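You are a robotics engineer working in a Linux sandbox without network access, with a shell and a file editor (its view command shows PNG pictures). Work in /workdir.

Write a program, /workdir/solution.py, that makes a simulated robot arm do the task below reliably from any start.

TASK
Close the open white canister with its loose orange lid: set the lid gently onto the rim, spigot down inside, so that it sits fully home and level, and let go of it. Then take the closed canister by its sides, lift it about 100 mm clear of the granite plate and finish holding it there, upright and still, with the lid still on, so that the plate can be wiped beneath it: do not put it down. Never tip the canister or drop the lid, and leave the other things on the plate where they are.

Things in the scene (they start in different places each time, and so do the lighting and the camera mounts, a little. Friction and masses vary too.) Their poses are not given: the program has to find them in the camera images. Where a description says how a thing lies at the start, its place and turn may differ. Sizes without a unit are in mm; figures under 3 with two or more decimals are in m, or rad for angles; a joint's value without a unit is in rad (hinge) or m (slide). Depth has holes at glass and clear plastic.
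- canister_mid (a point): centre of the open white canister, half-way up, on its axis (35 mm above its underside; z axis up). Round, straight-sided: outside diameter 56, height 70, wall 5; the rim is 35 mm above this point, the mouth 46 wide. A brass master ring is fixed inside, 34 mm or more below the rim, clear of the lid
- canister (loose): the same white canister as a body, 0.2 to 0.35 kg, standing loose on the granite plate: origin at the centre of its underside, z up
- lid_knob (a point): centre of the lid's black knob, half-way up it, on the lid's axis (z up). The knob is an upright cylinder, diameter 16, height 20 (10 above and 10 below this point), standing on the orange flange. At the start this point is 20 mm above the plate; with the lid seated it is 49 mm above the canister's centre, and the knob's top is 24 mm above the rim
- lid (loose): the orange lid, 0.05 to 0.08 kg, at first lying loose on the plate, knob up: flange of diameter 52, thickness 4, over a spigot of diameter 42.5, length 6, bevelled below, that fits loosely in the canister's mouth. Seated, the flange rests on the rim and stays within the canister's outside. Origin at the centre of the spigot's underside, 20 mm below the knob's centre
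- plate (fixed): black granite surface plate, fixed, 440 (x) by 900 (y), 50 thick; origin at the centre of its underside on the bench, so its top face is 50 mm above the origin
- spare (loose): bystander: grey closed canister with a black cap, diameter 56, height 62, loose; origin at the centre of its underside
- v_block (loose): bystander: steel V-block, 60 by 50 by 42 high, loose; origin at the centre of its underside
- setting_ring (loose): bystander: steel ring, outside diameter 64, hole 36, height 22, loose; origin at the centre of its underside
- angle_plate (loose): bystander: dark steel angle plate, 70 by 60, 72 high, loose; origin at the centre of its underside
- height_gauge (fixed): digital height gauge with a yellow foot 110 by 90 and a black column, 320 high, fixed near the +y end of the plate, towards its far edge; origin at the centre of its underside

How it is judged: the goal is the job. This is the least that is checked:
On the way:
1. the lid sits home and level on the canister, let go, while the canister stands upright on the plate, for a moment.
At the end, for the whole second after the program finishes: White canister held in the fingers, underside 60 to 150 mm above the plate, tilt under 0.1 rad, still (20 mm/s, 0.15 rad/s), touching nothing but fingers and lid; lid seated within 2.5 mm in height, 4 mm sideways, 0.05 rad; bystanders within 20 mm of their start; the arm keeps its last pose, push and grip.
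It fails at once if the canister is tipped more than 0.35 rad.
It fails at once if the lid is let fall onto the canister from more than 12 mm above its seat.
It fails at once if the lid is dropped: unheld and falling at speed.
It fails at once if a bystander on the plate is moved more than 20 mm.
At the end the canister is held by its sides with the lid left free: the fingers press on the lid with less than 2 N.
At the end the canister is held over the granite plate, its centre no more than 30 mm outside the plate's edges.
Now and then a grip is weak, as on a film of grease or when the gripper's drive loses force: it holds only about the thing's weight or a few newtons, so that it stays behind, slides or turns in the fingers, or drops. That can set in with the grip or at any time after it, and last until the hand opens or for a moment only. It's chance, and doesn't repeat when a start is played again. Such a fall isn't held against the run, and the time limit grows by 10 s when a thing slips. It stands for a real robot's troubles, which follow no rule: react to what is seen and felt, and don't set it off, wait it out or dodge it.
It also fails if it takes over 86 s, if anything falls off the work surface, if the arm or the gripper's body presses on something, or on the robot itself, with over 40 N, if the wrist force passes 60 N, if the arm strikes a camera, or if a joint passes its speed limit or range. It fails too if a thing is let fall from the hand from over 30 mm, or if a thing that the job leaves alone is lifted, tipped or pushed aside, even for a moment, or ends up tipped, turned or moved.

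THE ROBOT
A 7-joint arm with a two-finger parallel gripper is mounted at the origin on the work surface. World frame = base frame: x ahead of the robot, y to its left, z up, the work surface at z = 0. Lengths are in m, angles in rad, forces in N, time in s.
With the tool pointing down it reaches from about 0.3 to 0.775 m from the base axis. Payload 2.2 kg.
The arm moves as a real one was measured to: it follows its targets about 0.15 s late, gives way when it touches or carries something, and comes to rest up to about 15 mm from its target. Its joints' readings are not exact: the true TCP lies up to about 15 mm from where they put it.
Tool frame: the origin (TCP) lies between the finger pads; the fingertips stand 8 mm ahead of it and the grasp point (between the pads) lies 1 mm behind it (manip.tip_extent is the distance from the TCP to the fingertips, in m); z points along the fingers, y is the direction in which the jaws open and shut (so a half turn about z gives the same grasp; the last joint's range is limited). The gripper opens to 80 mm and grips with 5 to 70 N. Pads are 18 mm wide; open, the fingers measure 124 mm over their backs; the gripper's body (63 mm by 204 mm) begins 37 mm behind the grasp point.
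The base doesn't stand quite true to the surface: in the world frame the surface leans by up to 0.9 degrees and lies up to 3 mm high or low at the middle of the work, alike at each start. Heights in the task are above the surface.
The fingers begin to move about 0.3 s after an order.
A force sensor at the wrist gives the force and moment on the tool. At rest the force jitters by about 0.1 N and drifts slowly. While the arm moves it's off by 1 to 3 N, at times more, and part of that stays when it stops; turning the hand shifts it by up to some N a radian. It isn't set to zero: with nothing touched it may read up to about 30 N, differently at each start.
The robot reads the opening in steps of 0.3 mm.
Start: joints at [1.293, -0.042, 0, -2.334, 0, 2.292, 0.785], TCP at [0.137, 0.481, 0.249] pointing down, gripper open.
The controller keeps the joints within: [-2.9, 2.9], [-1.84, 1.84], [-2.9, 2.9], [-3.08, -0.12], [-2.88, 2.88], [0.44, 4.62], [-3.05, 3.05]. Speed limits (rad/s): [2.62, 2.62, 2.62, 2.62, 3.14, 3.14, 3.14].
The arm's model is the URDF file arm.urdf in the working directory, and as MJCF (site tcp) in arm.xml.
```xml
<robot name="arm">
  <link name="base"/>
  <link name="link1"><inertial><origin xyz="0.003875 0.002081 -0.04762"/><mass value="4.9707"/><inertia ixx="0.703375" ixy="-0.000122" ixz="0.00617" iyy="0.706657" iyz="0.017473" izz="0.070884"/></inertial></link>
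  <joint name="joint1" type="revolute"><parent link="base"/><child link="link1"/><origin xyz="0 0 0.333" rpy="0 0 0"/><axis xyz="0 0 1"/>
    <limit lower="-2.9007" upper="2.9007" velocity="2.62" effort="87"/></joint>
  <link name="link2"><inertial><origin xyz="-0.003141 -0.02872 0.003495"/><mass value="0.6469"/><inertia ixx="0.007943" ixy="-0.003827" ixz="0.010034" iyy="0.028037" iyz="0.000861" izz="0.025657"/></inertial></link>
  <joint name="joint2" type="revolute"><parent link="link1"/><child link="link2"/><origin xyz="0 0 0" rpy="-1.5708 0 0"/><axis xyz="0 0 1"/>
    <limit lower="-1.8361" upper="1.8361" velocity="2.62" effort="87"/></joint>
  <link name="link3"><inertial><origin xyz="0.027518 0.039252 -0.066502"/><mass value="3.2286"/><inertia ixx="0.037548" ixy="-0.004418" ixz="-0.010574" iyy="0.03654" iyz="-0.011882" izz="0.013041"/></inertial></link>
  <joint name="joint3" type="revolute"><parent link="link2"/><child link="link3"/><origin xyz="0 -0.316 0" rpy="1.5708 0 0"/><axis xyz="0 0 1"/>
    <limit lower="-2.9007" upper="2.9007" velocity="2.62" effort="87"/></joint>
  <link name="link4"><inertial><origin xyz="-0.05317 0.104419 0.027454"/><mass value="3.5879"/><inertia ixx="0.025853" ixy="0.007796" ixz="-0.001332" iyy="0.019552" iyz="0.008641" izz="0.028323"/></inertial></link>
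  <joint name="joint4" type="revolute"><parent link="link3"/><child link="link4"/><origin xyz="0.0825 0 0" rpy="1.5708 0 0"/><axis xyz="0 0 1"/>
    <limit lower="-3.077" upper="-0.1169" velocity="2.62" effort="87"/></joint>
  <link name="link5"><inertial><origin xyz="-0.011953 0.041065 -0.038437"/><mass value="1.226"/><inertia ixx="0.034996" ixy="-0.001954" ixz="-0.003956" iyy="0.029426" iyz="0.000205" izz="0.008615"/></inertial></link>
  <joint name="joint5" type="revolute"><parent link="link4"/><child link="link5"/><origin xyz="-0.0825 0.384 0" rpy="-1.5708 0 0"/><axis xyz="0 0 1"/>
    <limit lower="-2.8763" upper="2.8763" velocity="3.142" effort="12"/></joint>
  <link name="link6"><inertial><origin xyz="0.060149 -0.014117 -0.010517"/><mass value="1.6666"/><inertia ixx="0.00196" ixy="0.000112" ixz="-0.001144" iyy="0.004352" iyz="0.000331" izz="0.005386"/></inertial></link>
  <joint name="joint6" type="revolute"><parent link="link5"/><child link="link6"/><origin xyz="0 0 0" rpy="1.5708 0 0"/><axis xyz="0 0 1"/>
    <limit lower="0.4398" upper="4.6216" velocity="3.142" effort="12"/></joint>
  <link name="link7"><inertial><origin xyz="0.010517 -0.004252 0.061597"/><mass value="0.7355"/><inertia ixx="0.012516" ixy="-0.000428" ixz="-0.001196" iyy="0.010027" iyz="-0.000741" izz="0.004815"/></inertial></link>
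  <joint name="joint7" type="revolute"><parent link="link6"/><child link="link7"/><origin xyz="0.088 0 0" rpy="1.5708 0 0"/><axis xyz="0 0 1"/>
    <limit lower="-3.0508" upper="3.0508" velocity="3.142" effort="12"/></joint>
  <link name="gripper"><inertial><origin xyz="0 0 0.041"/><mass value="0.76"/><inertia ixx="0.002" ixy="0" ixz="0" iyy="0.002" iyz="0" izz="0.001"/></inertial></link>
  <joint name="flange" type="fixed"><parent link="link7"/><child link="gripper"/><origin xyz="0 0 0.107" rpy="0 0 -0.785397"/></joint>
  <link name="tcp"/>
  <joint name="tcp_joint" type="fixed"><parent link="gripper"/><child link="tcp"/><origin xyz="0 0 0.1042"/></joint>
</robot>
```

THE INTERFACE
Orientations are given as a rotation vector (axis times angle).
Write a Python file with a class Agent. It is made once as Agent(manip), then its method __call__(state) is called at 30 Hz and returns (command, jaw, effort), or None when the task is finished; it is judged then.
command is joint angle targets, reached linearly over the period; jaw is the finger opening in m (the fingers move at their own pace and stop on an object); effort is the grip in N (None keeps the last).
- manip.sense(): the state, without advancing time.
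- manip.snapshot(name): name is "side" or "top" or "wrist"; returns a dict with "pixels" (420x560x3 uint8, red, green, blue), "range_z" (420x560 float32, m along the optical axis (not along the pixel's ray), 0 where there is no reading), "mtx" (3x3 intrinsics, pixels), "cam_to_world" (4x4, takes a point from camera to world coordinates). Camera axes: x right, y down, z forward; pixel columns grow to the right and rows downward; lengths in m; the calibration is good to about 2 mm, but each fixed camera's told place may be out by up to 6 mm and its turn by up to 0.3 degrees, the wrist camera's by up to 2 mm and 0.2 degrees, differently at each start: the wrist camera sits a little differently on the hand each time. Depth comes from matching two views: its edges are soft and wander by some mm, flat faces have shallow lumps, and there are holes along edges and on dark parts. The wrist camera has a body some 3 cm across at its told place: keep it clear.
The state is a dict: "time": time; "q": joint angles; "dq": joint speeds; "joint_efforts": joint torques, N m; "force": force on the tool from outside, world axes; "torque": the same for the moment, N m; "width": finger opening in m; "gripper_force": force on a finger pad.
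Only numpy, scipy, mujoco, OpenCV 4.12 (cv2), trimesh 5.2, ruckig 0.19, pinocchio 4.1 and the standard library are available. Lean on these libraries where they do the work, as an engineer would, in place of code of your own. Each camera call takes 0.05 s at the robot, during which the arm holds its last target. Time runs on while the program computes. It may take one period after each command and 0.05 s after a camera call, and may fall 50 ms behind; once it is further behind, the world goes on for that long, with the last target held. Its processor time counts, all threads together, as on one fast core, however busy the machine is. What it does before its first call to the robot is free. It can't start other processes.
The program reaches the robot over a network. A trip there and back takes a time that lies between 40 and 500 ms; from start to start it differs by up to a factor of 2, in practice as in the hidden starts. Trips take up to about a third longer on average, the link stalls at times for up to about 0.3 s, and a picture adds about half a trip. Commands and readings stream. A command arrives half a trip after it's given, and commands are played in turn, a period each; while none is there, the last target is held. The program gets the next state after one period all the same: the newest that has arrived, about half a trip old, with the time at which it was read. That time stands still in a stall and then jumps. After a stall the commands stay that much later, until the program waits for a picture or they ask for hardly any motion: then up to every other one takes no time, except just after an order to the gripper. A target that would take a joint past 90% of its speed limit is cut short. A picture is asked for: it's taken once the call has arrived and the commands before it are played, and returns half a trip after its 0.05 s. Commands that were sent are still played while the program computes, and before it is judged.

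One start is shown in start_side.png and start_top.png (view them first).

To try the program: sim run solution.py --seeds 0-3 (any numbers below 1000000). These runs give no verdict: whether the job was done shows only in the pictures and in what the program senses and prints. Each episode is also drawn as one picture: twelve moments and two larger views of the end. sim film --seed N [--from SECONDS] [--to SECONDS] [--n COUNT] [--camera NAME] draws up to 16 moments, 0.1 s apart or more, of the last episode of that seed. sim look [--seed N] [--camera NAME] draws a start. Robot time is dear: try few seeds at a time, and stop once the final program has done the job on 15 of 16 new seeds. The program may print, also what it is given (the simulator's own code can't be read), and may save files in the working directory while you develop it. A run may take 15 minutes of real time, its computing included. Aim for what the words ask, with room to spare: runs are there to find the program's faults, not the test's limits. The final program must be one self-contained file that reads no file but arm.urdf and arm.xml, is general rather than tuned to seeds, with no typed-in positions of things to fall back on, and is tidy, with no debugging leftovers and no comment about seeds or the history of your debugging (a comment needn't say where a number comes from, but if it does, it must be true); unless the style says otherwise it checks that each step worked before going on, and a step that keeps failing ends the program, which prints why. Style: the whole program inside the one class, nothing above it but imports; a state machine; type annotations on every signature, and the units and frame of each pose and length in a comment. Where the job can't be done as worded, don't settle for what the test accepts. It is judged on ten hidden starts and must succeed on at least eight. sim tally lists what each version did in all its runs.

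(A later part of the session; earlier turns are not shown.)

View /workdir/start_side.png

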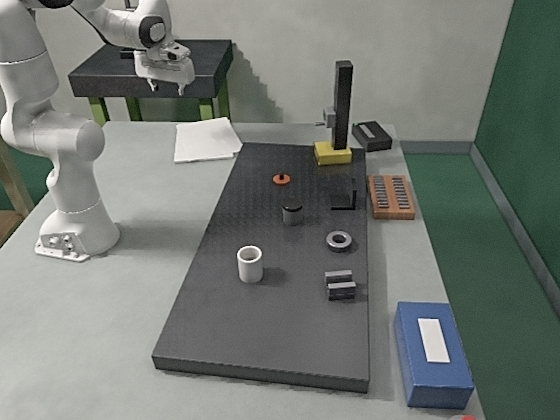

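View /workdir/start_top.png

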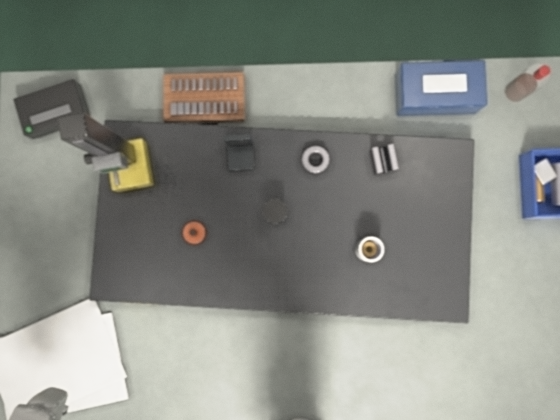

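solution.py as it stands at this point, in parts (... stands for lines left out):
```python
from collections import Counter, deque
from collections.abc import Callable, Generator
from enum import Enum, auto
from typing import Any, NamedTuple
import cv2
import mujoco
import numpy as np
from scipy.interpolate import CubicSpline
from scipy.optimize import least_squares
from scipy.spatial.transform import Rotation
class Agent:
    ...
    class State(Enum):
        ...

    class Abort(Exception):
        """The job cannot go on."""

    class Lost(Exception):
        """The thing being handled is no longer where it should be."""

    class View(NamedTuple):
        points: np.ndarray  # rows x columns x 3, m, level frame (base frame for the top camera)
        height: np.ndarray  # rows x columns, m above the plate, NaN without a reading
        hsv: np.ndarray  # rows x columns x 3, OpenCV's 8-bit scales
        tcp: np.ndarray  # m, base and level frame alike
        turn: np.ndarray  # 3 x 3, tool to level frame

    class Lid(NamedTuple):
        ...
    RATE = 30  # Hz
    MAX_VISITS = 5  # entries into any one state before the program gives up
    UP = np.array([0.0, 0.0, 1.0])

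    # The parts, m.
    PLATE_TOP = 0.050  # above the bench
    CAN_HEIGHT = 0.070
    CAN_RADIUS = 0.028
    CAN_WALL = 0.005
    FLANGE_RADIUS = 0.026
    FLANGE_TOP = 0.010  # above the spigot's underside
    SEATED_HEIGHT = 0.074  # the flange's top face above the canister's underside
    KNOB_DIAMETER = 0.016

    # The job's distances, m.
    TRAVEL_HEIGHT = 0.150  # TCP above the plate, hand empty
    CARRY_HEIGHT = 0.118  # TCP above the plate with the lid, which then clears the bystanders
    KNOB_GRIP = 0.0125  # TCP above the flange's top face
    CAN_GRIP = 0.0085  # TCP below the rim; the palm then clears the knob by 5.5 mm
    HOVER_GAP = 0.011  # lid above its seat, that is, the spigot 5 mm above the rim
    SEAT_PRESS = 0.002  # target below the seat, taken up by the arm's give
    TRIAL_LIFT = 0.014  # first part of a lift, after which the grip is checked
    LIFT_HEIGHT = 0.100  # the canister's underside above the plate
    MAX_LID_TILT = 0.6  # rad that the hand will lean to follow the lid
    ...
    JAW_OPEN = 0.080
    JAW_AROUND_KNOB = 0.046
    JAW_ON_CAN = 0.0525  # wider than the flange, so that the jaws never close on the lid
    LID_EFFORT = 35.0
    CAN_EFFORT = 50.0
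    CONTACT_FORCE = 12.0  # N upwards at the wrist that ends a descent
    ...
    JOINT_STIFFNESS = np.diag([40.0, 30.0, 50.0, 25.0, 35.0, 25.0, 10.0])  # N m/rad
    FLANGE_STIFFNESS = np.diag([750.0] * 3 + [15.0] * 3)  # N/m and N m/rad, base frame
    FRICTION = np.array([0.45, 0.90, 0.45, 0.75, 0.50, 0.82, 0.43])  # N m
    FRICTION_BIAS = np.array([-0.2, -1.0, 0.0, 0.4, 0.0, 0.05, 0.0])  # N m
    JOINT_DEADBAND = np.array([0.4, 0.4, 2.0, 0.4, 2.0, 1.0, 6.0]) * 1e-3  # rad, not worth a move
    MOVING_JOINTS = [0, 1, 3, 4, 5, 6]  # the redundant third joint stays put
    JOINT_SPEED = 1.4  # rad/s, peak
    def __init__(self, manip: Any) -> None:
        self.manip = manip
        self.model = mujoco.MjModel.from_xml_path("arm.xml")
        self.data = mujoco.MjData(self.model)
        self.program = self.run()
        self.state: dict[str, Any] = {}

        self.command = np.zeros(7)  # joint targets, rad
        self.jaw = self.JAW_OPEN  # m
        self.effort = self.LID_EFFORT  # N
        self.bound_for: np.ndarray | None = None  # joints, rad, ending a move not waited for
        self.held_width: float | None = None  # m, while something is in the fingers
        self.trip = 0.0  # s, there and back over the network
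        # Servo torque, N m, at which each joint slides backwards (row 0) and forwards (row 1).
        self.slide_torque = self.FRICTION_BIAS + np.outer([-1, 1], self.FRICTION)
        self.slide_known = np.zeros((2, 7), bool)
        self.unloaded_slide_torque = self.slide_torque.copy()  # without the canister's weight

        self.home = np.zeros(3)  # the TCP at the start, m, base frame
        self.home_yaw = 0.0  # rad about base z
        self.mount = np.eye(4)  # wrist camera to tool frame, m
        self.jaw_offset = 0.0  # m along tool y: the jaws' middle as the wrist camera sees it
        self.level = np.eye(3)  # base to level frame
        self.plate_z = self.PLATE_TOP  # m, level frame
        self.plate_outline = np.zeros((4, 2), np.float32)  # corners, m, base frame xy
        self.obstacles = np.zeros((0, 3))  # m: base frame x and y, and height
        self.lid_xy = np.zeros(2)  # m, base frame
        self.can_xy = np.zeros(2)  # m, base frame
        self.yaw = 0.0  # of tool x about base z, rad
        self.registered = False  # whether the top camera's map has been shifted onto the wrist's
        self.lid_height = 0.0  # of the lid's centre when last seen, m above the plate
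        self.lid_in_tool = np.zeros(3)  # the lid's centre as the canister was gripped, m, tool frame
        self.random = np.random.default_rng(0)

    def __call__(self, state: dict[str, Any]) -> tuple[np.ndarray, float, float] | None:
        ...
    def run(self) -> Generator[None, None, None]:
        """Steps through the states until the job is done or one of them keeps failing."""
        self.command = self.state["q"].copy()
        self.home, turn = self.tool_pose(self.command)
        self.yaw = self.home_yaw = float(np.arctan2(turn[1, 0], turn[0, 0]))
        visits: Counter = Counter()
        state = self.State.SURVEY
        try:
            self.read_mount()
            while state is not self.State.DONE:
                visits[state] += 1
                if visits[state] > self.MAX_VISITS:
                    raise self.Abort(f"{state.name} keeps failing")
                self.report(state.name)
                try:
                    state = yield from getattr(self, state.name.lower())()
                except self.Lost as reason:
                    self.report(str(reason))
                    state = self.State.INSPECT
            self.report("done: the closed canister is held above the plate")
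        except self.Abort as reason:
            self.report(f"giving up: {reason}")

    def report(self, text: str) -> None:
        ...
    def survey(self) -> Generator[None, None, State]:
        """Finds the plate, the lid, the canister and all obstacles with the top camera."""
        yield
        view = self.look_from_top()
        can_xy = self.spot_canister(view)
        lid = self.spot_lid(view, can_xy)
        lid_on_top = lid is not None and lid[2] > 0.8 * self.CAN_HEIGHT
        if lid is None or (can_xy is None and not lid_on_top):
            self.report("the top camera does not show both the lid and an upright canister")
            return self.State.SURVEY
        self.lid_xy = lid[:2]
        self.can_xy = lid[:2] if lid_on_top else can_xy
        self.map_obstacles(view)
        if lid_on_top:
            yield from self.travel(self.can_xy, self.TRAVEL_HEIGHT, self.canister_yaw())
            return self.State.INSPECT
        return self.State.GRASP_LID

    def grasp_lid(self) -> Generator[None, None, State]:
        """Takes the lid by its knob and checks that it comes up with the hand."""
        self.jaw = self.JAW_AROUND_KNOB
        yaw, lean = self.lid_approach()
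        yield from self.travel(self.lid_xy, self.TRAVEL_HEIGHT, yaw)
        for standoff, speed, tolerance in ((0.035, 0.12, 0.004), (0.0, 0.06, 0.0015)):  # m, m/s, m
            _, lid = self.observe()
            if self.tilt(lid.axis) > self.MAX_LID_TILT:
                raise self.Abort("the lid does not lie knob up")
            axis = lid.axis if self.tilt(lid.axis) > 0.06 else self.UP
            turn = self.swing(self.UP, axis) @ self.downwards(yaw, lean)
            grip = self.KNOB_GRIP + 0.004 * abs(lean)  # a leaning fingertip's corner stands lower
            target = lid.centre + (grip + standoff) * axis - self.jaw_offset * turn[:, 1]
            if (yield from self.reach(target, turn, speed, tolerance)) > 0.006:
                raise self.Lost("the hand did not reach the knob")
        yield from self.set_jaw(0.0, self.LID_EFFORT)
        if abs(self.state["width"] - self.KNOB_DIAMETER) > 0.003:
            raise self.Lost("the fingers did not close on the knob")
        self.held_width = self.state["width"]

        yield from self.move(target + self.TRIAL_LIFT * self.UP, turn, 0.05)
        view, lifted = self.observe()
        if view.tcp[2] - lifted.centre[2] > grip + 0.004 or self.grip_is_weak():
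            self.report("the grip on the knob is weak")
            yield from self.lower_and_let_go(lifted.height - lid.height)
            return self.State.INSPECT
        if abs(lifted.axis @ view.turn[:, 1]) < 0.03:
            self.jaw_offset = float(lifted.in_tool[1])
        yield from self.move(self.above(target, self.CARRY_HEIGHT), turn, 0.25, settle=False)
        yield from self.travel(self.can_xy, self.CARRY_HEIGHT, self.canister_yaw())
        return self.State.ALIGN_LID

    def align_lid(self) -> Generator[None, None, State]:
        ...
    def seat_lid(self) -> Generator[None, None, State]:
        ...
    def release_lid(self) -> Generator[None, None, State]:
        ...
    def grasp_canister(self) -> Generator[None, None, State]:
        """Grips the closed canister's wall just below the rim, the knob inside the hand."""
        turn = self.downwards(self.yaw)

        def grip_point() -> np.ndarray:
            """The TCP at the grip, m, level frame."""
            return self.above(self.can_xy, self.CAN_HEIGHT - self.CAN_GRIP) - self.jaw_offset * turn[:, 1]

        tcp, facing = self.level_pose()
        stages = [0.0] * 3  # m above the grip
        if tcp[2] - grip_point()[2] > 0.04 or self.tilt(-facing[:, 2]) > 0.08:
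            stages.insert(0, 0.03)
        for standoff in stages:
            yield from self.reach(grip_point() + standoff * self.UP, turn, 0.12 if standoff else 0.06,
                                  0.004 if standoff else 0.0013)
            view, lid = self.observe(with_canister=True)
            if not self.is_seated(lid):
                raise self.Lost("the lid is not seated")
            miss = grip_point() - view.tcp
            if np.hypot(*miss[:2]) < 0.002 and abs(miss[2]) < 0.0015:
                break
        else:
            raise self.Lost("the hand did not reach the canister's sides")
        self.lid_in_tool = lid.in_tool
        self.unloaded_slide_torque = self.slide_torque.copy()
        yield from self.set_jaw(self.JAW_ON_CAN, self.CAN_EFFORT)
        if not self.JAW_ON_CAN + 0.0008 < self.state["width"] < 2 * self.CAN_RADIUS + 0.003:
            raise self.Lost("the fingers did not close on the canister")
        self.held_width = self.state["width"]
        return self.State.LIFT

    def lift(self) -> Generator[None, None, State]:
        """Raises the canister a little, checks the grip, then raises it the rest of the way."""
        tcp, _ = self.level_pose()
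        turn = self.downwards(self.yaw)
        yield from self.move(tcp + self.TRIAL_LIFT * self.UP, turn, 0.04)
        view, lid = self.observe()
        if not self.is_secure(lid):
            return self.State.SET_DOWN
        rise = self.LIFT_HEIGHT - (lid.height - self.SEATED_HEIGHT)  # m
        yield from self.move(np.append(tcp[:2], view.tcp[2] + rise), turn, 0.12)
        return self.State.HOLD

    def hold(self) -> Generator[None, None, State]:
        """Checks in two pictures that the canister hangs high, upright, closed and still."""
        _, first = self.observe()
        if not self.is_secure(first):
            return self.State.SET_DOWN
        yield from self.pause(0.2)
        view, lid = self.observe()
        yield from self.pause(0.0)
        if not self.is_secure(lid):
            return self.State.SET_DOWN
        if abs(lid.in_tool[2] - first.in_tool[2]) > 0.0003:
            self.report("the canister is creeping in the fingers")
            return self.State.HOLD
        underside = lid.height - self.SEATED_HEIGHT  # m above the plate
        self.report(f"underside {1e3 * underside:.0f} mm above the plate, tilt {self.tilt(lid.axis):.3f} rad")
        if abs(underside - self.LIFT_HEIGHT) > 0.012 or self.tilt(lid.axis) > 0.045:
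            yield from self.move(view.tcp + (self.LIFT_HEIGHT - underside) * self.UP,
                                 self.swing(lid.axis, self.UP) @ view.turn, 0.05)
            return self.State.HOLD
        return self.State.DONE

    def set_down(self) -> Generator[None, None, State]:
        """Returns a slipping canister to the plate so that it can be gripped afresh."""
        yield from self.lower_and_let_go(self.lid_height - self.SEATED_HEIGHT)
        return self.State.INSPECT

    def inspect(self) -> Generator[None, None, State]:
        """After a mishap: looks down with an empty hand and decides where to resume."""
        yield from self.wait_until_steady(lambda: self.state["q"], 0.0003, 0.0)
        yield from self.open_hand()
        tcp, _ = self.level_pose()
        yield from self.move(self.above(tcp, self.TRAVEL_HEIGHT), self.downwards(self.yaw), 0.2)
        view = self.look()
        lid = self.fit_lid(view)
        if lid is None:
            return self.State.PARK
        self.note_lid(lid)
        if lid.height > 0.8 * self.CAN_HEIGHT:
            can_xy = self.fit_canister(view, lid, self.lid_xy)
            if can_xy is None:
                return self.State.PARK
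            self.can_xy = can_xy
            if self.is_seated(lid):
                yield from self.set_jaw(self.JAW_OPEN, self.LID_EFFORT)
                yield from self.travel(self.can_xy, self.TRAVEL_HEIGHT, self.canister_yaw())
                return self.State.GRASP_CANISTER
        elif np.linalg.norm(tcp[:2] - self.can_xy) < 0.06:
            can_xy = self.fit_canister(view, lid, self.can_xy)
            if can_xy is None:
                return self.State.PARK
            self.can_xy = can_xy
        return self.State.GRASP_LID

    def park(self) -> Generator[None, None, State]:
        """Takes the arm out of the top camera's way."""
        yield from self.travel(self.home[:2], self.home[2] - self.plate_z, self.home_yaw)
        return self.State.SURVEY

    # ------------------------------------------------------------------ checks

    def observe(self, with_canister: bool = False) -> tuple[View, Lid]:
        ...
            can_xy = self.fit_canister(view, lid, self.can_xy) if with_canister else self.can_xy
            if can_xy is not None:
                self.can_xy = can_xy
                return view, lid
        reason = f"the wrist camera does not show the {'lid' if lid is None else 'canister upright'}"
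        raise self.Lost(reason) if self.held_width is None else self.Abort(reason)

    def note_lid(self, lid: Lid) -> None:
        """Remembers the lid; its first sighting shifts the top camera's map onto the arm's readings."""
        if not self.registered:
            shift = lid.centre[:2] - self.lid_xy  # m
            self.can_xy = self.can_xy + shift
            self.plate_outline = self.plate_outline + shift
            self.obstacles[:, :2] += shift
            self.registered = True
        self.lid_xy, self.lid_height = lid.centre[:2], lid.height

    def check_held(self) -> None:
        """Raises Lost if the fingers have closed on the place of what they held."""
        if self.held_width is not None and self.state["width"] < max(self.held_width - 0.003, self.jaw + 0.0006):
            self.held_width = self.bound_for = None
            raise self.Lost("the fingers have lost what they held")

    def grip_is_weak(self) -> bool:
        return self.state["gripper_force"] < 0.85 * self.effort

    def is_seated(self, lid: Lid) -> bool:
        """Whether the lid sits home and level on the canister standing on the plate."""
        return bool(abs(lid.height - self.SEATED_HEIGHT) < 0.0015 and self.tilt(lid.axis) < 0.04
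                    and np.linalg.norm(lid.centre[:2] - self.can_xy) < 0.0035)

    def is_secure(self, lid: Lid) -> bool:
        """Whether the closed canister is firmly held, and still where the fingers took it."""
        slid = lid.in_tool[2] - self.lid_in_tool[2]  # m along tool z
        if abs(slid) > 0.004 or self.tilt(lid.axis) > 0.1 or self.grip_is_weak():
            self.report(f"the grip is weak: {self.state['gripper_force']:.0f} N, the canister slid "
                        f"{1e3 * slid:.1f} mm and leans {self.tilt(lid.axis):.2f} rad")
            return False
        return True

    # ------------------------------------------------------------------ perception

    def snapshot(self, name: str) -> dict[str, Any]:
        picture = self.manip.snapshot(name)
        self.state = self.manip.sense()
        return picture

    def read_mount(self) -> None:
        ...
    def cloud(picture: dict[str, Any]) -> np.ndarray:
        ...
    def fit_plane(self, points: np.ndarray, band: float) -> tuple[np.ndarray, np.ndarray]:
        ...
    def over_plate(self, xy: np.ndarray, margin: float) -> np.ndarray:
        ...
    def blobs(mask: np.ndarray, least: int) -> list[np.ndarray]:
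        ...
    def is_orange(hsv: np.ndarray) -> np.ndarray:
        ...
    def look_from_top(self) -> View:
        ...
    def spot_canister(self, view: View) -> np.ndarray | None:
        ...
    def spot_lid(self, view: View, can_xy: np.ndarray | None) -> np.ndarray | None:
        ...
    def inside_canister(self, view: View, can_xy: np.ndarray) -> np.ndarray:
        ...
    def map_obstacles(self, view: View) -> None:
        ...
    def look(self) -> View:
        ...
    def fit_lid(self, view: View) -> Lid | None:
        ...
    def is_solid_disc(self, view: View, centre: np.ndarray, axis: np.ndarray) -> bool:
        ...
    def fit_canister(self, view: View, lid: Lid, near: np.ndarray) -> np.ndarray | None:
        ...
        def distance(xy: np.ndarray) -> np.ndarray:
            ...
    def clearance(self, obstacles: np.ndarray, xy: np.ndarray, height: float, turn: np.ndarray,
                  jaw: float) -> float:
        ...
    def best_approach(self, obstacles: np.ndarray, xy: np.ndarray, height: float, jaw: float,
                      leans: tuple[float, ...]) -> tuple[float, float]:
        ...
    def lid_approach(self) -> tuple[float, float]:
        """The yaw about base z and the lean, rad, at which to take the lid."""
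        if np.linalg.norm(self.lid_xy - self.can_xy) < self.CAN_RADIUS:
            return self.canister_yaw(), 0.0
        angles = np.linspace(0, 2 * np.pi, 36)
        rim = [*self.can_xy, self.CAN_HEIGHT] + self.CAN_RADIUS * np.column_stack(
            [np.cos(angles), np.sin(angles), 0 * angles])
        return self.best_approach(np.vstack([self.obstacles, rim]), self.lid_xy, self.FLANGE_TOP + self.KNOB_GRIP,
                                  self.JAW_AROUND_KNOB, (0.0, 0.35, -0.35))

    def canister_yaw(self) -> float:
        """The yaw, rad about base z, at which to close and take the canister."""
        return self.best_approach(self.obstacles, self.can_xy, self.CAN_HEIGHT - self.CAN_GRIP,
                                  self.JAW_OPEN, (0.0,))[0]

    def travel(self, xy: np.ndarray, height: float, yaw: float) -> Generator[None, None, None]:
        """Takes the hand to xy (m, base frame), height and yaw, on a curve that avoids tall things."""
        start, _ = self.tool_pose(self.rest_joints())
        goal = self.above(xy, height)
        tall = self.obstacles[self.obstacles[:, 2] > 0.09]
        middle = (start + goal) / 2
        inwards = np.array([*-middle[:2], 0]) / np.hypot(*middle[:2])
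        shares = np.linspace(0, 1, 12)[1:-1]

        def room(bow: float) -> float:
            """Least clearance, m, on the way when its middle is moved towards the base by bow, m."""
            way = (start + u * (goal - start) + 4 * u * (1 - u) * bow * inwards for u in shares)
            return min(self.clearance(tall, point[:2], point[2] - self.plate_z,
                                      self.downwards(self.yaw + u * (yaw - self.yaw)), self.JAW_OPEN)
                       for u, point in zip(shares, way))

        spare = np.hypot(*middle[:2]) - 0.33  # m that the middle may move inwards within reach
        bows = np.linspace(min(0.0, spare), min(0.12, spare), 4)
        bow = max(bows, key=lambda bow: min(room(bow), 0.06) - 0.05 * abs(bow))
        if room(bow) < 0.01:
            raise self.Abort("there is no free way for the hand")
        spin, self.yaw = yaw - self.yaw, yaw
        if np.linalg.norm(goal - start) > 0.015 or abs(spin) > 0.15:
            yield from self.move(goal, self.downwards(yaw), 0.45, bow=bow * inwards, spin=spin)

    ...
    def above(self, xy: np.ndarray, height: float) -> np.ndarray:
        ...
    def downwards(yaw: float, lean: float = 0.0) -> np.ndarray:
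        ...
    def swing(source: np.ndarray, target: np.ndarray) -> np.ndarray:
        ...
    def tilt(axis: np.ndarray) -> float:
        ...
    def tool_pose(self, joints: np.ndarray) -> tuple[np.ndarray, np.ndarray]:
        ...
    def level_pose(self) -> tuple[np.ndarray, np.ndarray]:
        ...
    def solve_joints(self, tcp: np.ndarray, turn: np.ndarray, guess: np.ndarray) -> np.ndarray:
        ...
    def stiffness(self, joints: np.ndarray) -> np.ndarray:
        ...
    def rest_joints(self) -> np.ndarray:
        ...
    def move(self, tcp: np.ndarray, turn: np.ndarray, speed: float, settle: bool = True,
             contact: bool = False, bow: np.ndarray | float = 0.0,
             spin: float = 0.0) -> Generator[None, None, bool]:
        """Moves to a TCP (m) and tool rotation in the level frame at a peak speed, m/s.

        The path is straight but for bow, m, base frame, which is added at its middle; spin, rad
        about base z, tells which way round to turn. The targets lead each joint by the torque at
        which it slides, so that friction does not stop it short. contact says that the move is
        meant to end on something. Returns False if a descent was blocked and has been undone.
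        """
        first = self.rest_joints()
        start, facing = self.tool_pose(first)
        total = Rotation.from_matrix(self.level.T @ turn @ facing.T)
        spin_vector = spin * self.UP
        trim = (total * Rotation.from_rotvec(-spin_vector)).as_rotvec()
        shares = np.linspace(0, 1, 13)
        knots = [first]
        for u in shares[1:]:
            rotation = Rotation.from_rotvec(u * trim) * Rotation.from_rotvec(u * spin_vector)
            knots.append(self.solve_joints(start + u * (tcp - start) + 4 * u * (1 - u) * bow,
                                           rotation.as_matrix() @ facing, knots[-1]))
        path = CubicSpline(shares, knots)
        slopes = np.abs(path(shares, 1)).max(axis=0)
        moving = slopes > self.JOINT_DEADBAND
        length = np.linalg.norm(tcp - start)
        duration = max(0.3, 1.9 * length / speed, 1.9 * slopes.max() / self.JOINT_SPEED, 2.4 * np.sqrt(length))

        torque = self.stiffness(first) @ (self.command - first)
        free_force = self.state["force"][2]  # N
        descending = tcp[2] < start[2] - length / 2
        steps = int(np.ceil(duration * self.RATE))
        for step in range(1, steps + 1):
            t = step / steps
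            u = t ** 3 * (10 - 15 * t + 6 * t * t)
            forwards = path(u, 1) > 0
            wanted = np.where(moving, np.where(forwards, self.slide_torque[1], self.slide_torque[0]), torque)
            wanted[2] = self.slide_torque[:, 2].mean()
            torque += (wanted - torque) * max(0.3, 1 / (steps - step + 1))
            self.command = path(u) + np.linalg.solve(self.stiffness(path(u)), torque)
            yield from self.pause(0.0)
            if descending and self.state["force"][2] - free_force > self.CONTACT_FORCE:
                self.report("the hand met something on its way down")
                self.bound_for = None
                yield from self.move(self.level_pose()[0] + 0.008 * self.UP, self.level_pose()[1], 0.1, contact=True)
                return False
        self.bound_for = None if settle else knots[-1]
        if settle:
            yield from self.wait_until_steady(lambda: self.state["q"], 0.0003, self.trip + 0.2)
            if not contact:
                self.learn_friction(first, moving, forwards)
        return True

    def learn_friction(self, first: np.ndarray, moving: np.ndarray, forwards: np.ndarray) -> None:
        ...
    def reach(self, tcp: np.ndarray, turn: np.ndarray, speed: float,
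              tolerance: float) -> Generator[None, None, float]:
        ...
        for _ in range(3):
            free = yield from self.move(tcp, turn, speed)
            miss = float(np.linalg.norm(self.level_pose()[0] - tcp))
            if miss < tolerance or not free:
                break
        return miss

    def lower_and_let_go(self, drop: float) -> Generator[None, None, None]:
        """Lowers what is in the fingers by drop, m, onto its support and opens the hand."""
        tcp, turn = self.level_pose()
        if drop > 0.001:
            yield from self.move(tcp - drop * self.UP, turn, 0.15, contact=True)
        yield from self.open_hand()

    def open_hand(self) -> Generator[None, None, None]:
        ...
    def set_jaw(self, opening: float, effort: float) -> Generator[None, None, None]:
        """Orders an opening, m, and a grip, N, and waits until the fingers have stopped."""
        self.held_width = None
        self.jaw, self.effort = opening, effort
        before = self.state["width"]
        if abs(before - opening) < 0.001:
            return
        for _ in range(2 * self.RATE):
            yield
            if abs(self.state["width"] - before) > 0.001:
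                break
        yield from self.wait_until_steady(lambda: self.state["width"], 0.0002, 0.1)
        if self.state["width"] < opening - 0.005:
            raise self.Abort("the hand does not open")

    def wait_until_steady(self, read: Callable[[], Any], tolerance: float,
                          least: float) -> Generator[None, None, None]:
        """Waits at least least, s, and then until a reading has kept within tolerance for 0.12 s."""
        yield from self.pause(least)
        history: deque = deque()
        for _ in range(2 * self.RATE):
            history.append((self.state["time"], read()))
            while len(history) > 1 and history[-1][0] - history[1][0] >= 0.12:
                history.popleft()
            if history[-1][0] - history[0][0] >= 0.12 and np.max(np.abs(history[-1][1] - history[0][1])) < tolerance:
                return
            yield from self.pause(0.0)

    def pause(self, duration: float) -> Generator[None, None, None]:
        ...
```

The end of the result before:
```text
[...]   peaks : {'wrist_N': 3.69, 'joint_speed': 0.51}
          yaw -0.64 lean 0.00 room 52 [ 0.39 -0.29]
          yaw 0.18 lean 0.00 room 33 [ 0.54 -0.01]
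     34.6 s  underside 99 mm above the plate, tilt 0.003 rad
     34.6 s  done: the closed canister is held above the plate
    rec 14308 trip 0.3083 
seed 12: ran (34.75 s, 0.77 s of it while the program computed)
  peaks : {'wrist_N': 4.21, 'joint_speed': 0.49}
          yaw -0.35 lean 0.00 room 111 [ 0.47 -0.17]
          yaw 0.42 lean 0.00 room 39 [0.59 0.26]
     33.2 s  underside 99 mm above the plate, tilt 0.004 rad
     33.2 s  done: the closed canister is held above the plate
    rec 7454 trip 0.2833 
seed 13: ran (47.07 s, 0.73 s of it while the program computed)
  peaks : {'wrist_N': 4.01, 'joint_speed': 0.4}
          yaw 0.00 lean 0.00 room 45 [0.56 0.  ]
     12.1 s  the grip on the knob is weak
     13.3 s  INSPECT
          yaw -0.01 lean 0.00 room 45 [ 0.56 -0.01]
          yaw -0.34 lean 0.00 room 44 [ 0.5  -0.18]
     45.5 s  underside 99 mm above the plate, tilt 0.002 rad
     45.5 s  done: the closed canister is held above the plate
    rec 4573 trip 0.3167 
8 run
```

```bash
cd /workdir; awk '/^seed 3: /,/rec/' o.txt | head -22| cut -c1-150;  awk '/^seed 13: /,/rec/' o.txt | head -18| cut -c1-150; cat > g.py <<'E'
import pickle,sys
for k in sys.argv[1:]:
  L,P,M=pickle.load(open(f'd/r{k}.pkl','rb')); last=None;o=[]
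  for s,c,j in L:
    v=(round(s['width']*1e3,1),round(s['gripper_force']))
    if v!=last and (v[1] or (last and last[1])):o.append((round(s['time'],2),*v))
    last=v
  print(k,o)
E
python g.py 8640 4573 5119 365 9540 6133 14308 7454; grep -E "w 5[0-9]" o.txt | awk '{print $(NF-8),$(NF-7),$(NF-6),$(NF-5)}' | sort | uniq -c
```

```text
seed 3: ran (44.02 s, 0.8 s of it while the program computed)
  peaks (forces smoothed over 0.04 s; joint_speed as a share of its limit): {'wrist_N': 4.51, 'joint_speed': 0.39}
  printed:
      0.2 s  SURVEY
      0.6 s  GRASP_LID
          yaw 0.16 lean 0.00 room 23 [0.54 0.03]
          3.9 mv err [ 0.38 -1.05 -1.25] [-8. -3.  7.]
          p2 lid [548.29  36.3 ] h 9.9 ax [-1.79  0.07] tool [  5.44   0.68 134.14] w 46.1 g 0.0 F [ 8.46 -0.95  0.18]
          6.2 mv err [ 0.18 -0.93  0.03] [ 6.  4. -5.]
          p3 lid [549.01  36.12] h 9.9 ax [-0.49 -1.31] tool [ 0.8  -0.48 47.95] w 46.1 g 0.0 F [ 8.92 -0.67  0.58]
          8.3 mv err [ 0.38 -0.01  0.12] [-0.  1. -0.]
          10.6 mv err [-0.3   0.04 -0.53] [-1.  3. -0.]
          p4 lid [549.12  37.14] h 23.2 ax [ 9.25 -0.54] tool [ 0.61 -0.93 12.82] w 15.7 g 7.1 F [ 8.45 -1.1  -0.42]
     10.9 s  the grip on the knob is weak
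          12.0 mv err [ 0.35  0.27 -1.  ] [ 1. -0.  0.]
     13.1 s  INSPECT
          15.2 mv err [-1.05  0.13  2.36] [-1. -4. -4.]
          p5 lid [547.31  37.52] h 9.9 ax [-0.55  2.97] tool [ -1.4   -0.87 141.83] w 46.1 g 0.0 F [ 8.59 -1.1   0.08]
     15.6 s  GRASP_LID
          yaw 0.07 lean 0.00 room 22 [0.55 0.04]
          p6 lid [547.16  37.43] h 9.8 ax [-4.02  3.05] tool [ -1.57  -0.78 141.89] w 46.1 g 0.0 F [ 8.5  -1.11  0.31]
          18.0 mv err [-0.7  -0.25 -0.29] [-0. -1.  0.]
seed 13: ran (47.07 s, 0.73 s of it while the program computed)
  peaks (forces smoothed over 0.04 s; joint_speed as a share of its limit): {'wrist_N': 4.01, 'joint_speed': 0.4}
  printed:
      0.3 s  SURVEY
      0.9 s  GRASP_LID
          yaw 0.00 lean 0.00 room 45 [0.56 0.  ]
          4.4 mv err [ 0.26 -1.26 -1.25] [-9. -2.  8.]
          p2 lid [555.05  -4.48] h 10.0 ax [-1.56  1.41] tool [  1.84   7.94 133.84] w 46.1 g 0.0 F [-3.06 43.27 12.07]
          7.1 mv err [-0.51  0.54 -0.7 ] [ 7.  4. -5.]
          p3 lid [555.81  -4.99] h 9.9 ax [-0.25 -1.19] tool [ 1.45  1.25 47.01] w 46.1 g 0.0 F [-3.12 43.17 11.73]
          9.3 mv err [0.09 0.05 0.82] [ 0. -1. -0.]
          11.5 mv err [ 1.02 -0.27  0.61] [-1.  1. -1.]
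          p4 lid [556.37  -5.25] h 10.0 ax [ 3.49 -0.57] tool [-0.45 -0.06 27.1 ] w 14.7 g 4.8 F [-2.8  43.26 11.74]
     12.1 s  the grip on the knob is weak
     13.3 s  INSPECT
          15.4 mv err [-0.48 -1.25  2.  ] [-1.  1. -6.]
          p5 lid [555.05  -5.04] h 9.9 ax [1.21 0.11] tool [ -1.04  -1.1  141.65] w 46.1 g 0.0 F [-2.9  43.65 11.67]
     15.9 s  GRASP_LID
8640 [(9.15, 15.4, 23), (9.18, 15.0, 35), (10.18, 15.4, 15), (10.22, 15.7, 8), (10.25, 15.7, 7), (12.47, 16.0, 3), (12.51, 17.5, 0), (20.92, 15.0, 35), (32.87, 15.7, 8), (32.9, 17.2, 0), (37.73, 55.4, 42), (37.76, 55.1, 50)]
4573 [(10.22, 15.0, 35), (10.43, 15.4, 20), (10.46, 15.7, 7), (10.48, 15.7, 5), (11.26, 15.4, 5), (11.32, 15.0, 5), (11.38, 14.7, 5), (12.68, 14.7, 3), (12.71, 16.0, 0), (21.77, 15.0, 35), (34.44, 15.7, 7), (34.48, 17.2, 0), (40.13, 54.8, 50)]
5119 [(10.22, 18.7, 1), (10.26, 15.4, 35), (10.29, 15.0, 35), (21.99, 15.7, 7), (22.02, 16.9, 0), (26.52, 56.0, 49), (26.54, 55.7, 50)]
365 [(10.36, 15.0, 35), (23.1, 15.7, 7), (23.12, 16.3, 0), (27.86, 56.0, 50)]
9540 [(10.27, 15.0, 35), (21.48, 16.9, 0), (25.85, 55.4, 50)]
6133 [(10.06, 15.4, 35), (10.09, 15.0, 35), (20.21, 16.0, 1), (20.24, 18.1, 0), (24.57, 55.7, 26), (24.62, 55.4, 50), (24.65, 55.1, 50), (25.1, 54.5, 34), (25.13, 54.2, 50)]
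14308 [(10.65, 15.0, 35), (24.17, 15.4, 17), (24.22, 17.8, 0), (29.43, 56.3, 1), (29.52, 55.1, 50)]
7454 [(10.53, 15.4, 22), (10.56, 15.0, 35), (23.12, 15.4, 17), (23.16, 16.9, 0), (27.53, 56.9, 1), (27.57, 55.1, 50)]
      2 -11.44] w 55.4 g
      1 -11.45] w 55.4 g
      1 -11.52] w 54.8 g
      1 -11.58] w 56.0 g
      1 -11.59] w 56.0 g
      1 -11.61] w 56.0 g
      1 -12.72] w 55.1 g
      2 ] w 54.8 g
      1 ] w 55.1 g
      3 w 54.2 g 50.0
      7 w 55.1 g 50.0
      3 w 55.7 g 50.0
```

```bash
cd /workdir; head -7 ed.py > ed2.py; cat >> ed2.py <<'E'
rep('''    class View(''','''    class Slipping(Exception):
        """The grip on the lifted canister has gone weak."""

    class View(''')
rep('''                    state = self.State.INSPECT
''','''                    state = self.State.INSPECT
                except self.Slipping as reason:
                    self.report(str(reason))
                    state = self.State.SET_DOWN
''')
rep("""        self.trip = 0.0""","""        self.weak_periods: int | None = None  # in a row, counted while the canister is lifted
        self.trip = 0.0""")
rep("""        self.random =""","""        self.grip_z = 0.0  # the TCP as the canister was gripped, m, base frame
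        self.random =""")
rep("joints, rad, ending a move not waited for","where the joints, rad, are heading")
rep("""        lid_on_top = lid is not None and lid[2] > 0.8 * self.CAN_HEIGHT
""","""        lid_on_top = lid is not None and lid[2] > 0.8 * self.CAN_HEIGHT and (
            can_xy is None or np.linalg.norm(lid[:2] - can_xy) < self.CAN_RADIUS)
""")
rep("        self.lid_xy = lid[:2]\n","        self.lid_xy, self.lid_height = lid[:2], float(lid[2])\n")
rep("self.lid_xy, self.FLANGE_TOP + self.KNOB_GRIP,","self.lid_xy, self.lid_height + self.KNOB_GRIP,")
rep("    FLANGE_TOP = 0.010  # above the spigot's underside\n","")
rep("self.travel(self.can_xy, self.CARRY_HEIGHT, self.canister_yaw())","self.travel(self.can_xy, self.CARRY_HEIGHT, self.canister_yaw(), 0.28)")
rep("def travel(self, xy: np.ndarray, height: float, yaw: float) ->","def travel(self, xy: np.ndarray, height: float, yaw: float, speed: float = 0.45) ->")
rep("self.downwards(yaw), 0.45, bow","self.downwards(yaw), speed, bow")
rep("""        self.lid_in_tool = lid.in_tool
""","""        self.lid_in_tool, self.grip_z = lid.in_tool, float(view.tcp[2])
""")
block("    def lift(","    def park(",'''    def lift(self) -> Generator[None, None, State]:
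        """Raises the canister a little, checks the grip, then raises it the rest of the way."""
        self.weak_periods = 0
        tcp, _ = self.level_pose()
        turn = self.downwards(self.yaw)
        yield from self.move(tcp + self.TRIAL_LIFT * self.UP, turn, 0.04)
        view, lid = self.observe_hanging()
        rise = self.LIFT_HEIGHT - (lid.height - self.SEATED_HEIGHT)  # m
        yield from self.move(np.append(tcp[:2], view.tcp[2] + rise), turn, 0.12)
        return self.State.HOLD

    def hold(self) -> Generator[None, None, State]:
        """Checks in two pictures that the canister hangs high, upright, closed and still."""
        _, first = self.observe_hanging()
        yield from self.pause(0.2)
        view, lid = self.observe_hanging()
        if abs(lid.in_tool[2] - first.in_tool[2]) > 0.0004:
            raise self.Slipping("the canister is creeping in the fingers")
        underside = lid.height - self.SEATED_HEIGHT  # m above the plate
        self.report(f"underside {1e3 * underside:.0f} mm above the plate, tilt {self.tilt(lid.axis):.3f} rad")
        if abs(underside - self.LIFT_HEIGHT) > 0.012 or self.tilt(lid.axis) > 0.035:
            yield from self.move(view.tcp + (self.LIFT_HEIGHT - underside) * self.UP,
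                                 self.swing(lid.axis, self.UP) @ view.turn, 0.05)
            return self.State.HOLD
        return self.State.DONE

    def set_down(self) -> Generator[None, None, State]:
        """Returns a slipping canister to the plate so that it can be gripped afresh."""
        self.weak_periods = None
        tcp, _ = self.tool_pose(self.rest_joints())
        turn = self.downwards(self.yaw)
        if tcp[2] > self.grip_z + 0.03:
            yield from self.move(np.append(tcp[:2], self.grip_z + 0.02), turn, 0.15)
        else:
            yield from self.wait_for_arm()
        view, lid = self.observe()
        turn = self.swing(lid.axis, self.UP) @ view.turn if self.tilt(lid.axis) > 0.05 else view.turn
        yield from self.lower_and_let_go(lid.height - self.SEATED_HEIGHT, turn)
        return self.State.INSPECT

    def inspect(self) -> Generator[None, None, State]:
        """After a mishap: looks down with an empty hand and decides where to resume."""
        self.weak_periods = None
        yield from self.wait_for_arm()
        yield from self.open_hand()
        joints = self.state["q"]
        self.yaw = float(joints[0] + joints[2] + np.pi / 4 - joints[6])
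        tcp, _ = self.level_pose()
        if tcp[2] < self.plate_z + self.TRAVEL_HEIGHT - 0.01:
            yield from self.move(self.above(tcp, self.TRAVEL_HEIGHT), self.downwards(self.yaw), 0.2)
        view = self.look()
        lid = self.fit_lid(view)
        if lid is None:
            return self.State.PARK
        self.note_lid(lid)
        if np.linalg.norm(tcp[:2] - self.can_xy) < 0.06:
            can_xy = self.fit_canister(view, lid, self.can_xy)
            if can_xy is None:
                return self.State.PARK
            self.can_xy = can_xy
        if not self.is_seated(lid):
            return self.State.GRASP_LID
        yield from self.set_jaw(self.JAW_OPEN, self.LID_EFFORT)
        yield from self.travel(self.can_xy, self.TRAVEL_HEIGHT, self.canister_yaw())
        return self.State.GRASP_CANISTER

''')
block("    def is_secure(","    # ------------------------------------------------------------------ perception","")
rep("    def note_lid(",'''    def observe_hanging(self) -> tuple[View, Lid]:
        """As observe; raises Slipping unless the closed canister is firmly where the fingers took it."""
        view, lid = self.observe()
        slid = lid.in_tool[2] - self.lid_in_tool[2]  # m along tool z
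        if abs(slid) > 0.004 or self.tilt(lid.axis) > 0.1 or self.grip_is_weak():
            raise self.Slipping(f"the grip is weak: {self.state['gripper_force']:.0f} N, the canister slid "
                                f"{1e3 * slid:.1f} mm and leans {self.tilt(lid.axis):.2f} rad")
        return view, lid

    def note_lid(''')
rep('''        """Raises Lost if the fingers have closed on the place of what they held."""''','''        """Raises Lost if the fingers close on nothing, Slipping if their grip on the canister sags."""''')
rep('''            self.held_width = self.bound_for = None
            raise self.Lost("the fingers have lost what they held")
''','''            self.held_width = None
            raise self.Lost("the fingers have lost what they held")
        if self.weak_periods is not None:
            self.weak_periods = self.weak_periods + 1 if self.grip_is_weak() else 0
            if self.weak_periods > 5:
                raise self.Slipping(f"the grip on the canister has sagged to {self.state['gripper_force']:.0f} N")
''')
rep("lower_and_let_go(lifted.height - lid.height)","lower_and_let_go(lifted.height - lid.height, turn)")
rep("def lower_and_let_go(self, drop: float)","def lower_and_let_go(self, drop: float, turn: np.ndarray)")
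rep("""by drop, m, onto its support and opens the hand.\"\"\"
        tcp, turn = self.level_pose()
""","""by drop, m, and lets go; turn is tool to level frame.\"\"\"
        tcp, _ = self.level_pose()
""")
rep("tcp - drop * self.UP, turn, 0.15, contact=True","tcp - drop * self.UP, turn, 0.05, contact=True")
rep("""            self.command = path(u) + np.linalg.solve(self.stiffness(path(u)), torque)
""","""            self.bound_for = path(u)
            self.command = self.bound_for + np.linalg.solve(self.stiffness(self.bound_for), torque)
""")
block("                self.bound_for = None\n                yield from self.move(self.level_pose()","            if not contact:",'''                here, facing = self.level_pose()
                yield from self.move(here + (0.0 if contact else 0.008) * self.UP, facing, 0.1, contact=True)
                return False
        if settle:
            yield from self.wait_for_arm()
''')
rep("Returns False if a descent was blocked and has been undone.","Returns False if a descent was blocked and the hand has backed off.")
rep("    def wait_until_steady(",'''    def wait_for_arm(self) -> Generator[None, None, None]:
        """Waits until the last targets have reached the arm and it has come to rest."""
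        yield from self.wait_until_steady(lambda: self.state["q"], 0.0003, self.trip + 0.2)
        self.bound_for = None

    def wait_until_steady(''')
open('solution.py','w').write(s)
E
python ed2.py; cat > inj.txt <<'E'
_B=Agent
class Agent(_B):
    n1=n2=n3=n4=0
    def lid_approach(s):
        y,l=super().lid_approach(); s.n1+=1
        return (y,0.35) if s.n1==1 else (y,l)
    def seat_lid(s):
        s.n2+=1
        if s.n2==1:
            p,R=s.level_pose(); yield from s.move(p+[0.005,0.004,0],R,.02)
            p,R=s.level_pose(); yield from s.move(p-[0,0,.005],R,.02,contact=True)
            return s.State.RELEASE_LID
        return (yield from super().seat_lid())
    def grip_is_weak(s):
        if s.weak_periods is not None and s.n3==0 and s.level_pose()[0][2]>s.grip_z+.03: return True
        return super().grip_is_weak()
    def set_down(s):
        s.n3=1; return (yield from super().set_down())
E
cat solution.py dbg.txt inj.txt > dev2.py; sim run dev2.py --seeds 14 | cut -c1-150
```

```text
seed 14: ran (58.66 s, 1.43 s of it while the program computed)
  peaks (forces smoothed over 0.04 s; joint_speed as a share of its limit): {'wrist_N': 4.58, 'joint_speed': 0.41}
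  printed:
      0.3 s  SURVEY
      0.8 s  GRASP_LID
          yaw 0.01 lean 0.00 room 66 [0.52 0.  ]
          4.1 mv err [ 0.29 -1.19 -1.22] [-8. -2.  8.]
          p2 lid [521.91  -4.8 ] h 9.9 ax [-0.13 -1.88] tool [  5.09   9.94 134.53] w 46.1 g 0.0 F [11.63  9.57 -5.12]
          6.7 mv err [ 1.02  1.34 -0.52] [ 8. -2. -8.]
          p3 lid [522.63  -7.22] h 9.9 ax [ 1.13 -0.74] tool [16.39  4.15 45.97] w 46.1 g 0.0 F [11.32  9.48 -5.08]
          8.9 mv err [-0.49 -0.12  0.65] [-0.  2. -0.]
          11.3 mv err [-0.23 -0.25 -0.31] [-1.  2. -1.]
          p4 lid [523.7  -7. ] h 22.9 ax [5.02 0.58] tool [ 6.24 -0.48 13.24] w 15.0 g 35.0 F [11.58  9.63 -6.23]
          yaw 0.35 lean 0.00 room 88 [0.53 0.19]
          14.5 mv err [ 0.27  0.83 -0.54] [-1.  7. -4.]
     14.5 s  ALIGN_LID
          p5 lid [539.95 197.26] h 105.9 ax [-308.79 -109.16] tool [ 6.48 -0.59 13.13] w 15.0 g 35.0 F [11.98  9.45 -6.27]
             can [538.07 191.27] lid-can [1.88 5.98]
          16.6 mv err [ 0.9   0.1  -2.21] [-0.  0. -1.]
          p6 lid [538.9  191.36] h 103.0 ax [ 0.33 -2.71] tool [ 6.44 -0.57 13.17] w 15.0 g 35.0 F [11.78  9.02 -5.9 ]
             can [538.55 189.09] lid-can [0.35 2.27]
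          18.5 mv err [-0.82  0.17 -0.99] [ 3. -5. -1.]
          19.6 mv err [-0.73  0.15  0.87] [ 2. -1. -1.]
          20.6 mv err [-0.73  0.15  0.89] [ 2. -1. -1.]
          p7 lid [537.75 189.24] h 85.9 ax [ 0.31 -3.36] tool [ 6.37 -0.57 13.19] w 15.0 g 35.0 F [11.78  9.34 -5.66]
             can [538.5  188.96] lid-can [-0.75  0.28]
     21.0 s  SEAT_LID
          22.5 mv err [-0.04 -0.6   0.01] [-0. -0.  3.]
          23.6 mv err [ 0.26  0.13 -0.7 ] [-0.  1.  0.]
     23.6 s  RELEASE_LID
          p8 lid [541.78 191.32] h 76.6 ax [-91.73 -95.23] tool [ 6.03  0.41 17.2 ] w 80.1 g 0.0 F [11.41  9.31 -5.17]
             can [538.63 188.84] lid-can [3.15 2.48]
     25.6 s  the lid is not seated
     25.6 s  INSPECT
          27.4 mv err [-1.84 -0.86  3.24] [-0.  2.  5.]
          p9 lid [540.18 193.42] h 76.5 ax [-96.03 -98.94] tool [ 1.25 -2.38 76.29] w 80.1 g 0.0 F [12.08  9.37 -5.3 ]
             can [537.87 191.14] lid-can [2.31 2.28]
     27.9 s  GRASP_LID
          yaw 0.34 lean 0.00 room 89 [0.54 0.19]
          p10 lid [540.2  193.36] h 76.4 ax [-93.25 -98.99] tool [ 1.25 -2.31 76.29] w 80.1 g 0.0 F [11.99  9.3  -5.31]
          29.7 mv err [ 1.24 -0.75 -3.18] [-1.  0.  2.]
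          p11 lid [539.89 194.22] h 76.5 ax [-93.66 -97.85] tool [-0.52 -2.78 44.42] w 46.1 g 0.0 F [11.56  9.47 -4.95]
          31.8 mv err [-1.51 -0.91  3.11] [0. 0. 1.]
          32.9 mv err [-0.03 -0.02  0.86] [ 0. -0.  2.]
          35.2 mv err [ 2.53  1.45 -3.8 ] [-1.  6.  2.]
          p12 lid [543.5  196.28] h 85.9 ax [-81.78 -95.94] tool [ 1.22 -0.63 13.48] w 15.0 g 35.0 F [11.85  9.35 -6.03]
          yaw 0.34 lean 0.00 room 89 [0.54 0.19]
     36.0 s  ALIGN_LID
          p13 lid [544.21 196.74] h 93.2 ax [-85.51 -95.96] tool [ 1.31 -0.73 13.46] w 15.0 g 35.0 F [11.57 10.06 -5.24]
             can [537.84 191.74] lid-can [6.38 5.  ]
          37.8 mv err [-0.58  1.53 -1.36] [ 1. -1.  0.]
          p14 lid [537.25 193.15] h 103.7 ax [-1.33 -2.84] tool [ 1.24 -0.6  13.48] w 15.0 g 35.0 F [11.78  9.29 -6.05]
             can [538.05 191.2 ] lid-can [-0.79  1.95]
          39.7 mv err [ 0.46  0.66 -1.7 ] [-1.  1. -1.]
          40.7 mv err [ 0.87  0.63 -0.84] [ 0. -0. -1.]
          41.7 mv err [0.6  0.4  0.08] [-1.  1. -1.]
          p15 lid [538.62 191.45] h 85.1 ax [-2.92 -2.37] tool [ 1.19 -0.48 13.5 ] w 15.0 g 35.0 F [12.04  9.4  -6.24]
             can [538.13 191.11] lid-can [0.49 0.34]
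     42.2 s  SEAT_LID
          44.1 mv err [-0.32 -0.27  2.31] [ 1. -1.  1.]
          p16 lid [538.11 191.27] h 74.4 ax [-4.01 -2.63] tool [ 1.03 -0.63 13.48] w 15.0 g 35.0 F [12.16  9.38 -6.03]
             can [538.11 191.21] lid-can [-0.    0.07]
     44.6 s  RELEASE_LID
          p17 lid [537.85 191.01] h 74.0 ax [0.03 0.9 ] tool [ 0.66 -0.51 13.9 ] w 80.1 g 0.0 F [12.1   9.15 -5.37]
             can [538.08 191.2 ] lid-can [-0.23 -0.19]
     46.7 s  GRASP_CANISTER
          48.4 mv err [-0.17 -0.26  2.45] [ 1. -3.  2.]
          49.4 mv err [-0.44 -0.37  0.62] [ 0. -0. -0.]
          p18 lid [538.63 191.06] h 74.0 ax [0.4 0.2] tool [  1.02  -0.51 -11.77] w 80.1 g 0.0 F [11.85  9.32 -5.54]
             can [538.22 191.14] lid-can [ 0.41 -0.08]
     51.0 s  LIFT
          52.4 mv err [-0.85 -0.55 -1.96] [-2.  4. -3.]
          p20 lid [537.48 189.06] h 85.9 ax [6.64 1.56] tool [  0.18   0.75 -11.75] w 55.4 g 50.0 F [11.59  9.36 -8.68]
          55.4 mv err [-1.29 -1.7  -0.55] [ 1. -2. -2.]
     55.4 s  HOLD
          p21 lid [537.31 188.21] h 173.1 ax [ 0.25 -3.25] tool [  0.59   0.55 -11.73] w 55.4 g 50.0 F [11.42  9.62 -9.34]
          p23 lid [537.39 188.55] h 173.1 ax [-0.22 -4.06] tool [  0.79   0.26 -11.72] w 55.4 g 50.0 F [11.36  9.5  -9.26]
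     57.1 s  underside 99 mm above the plate, tilt 0.004 rad
     57.1 s  done: the closed canister is held above the plate
    rec 11819 trip 0.3 slide [-1.07 -4.39 -0.45  0.57 -0.5  -0.49 -0.45  0.38 -0.45  0.45  3.    1.08  0.87  0.54]
seed 14 drawn, picture: /workdir/pics/film_16_14.png
1 run
```

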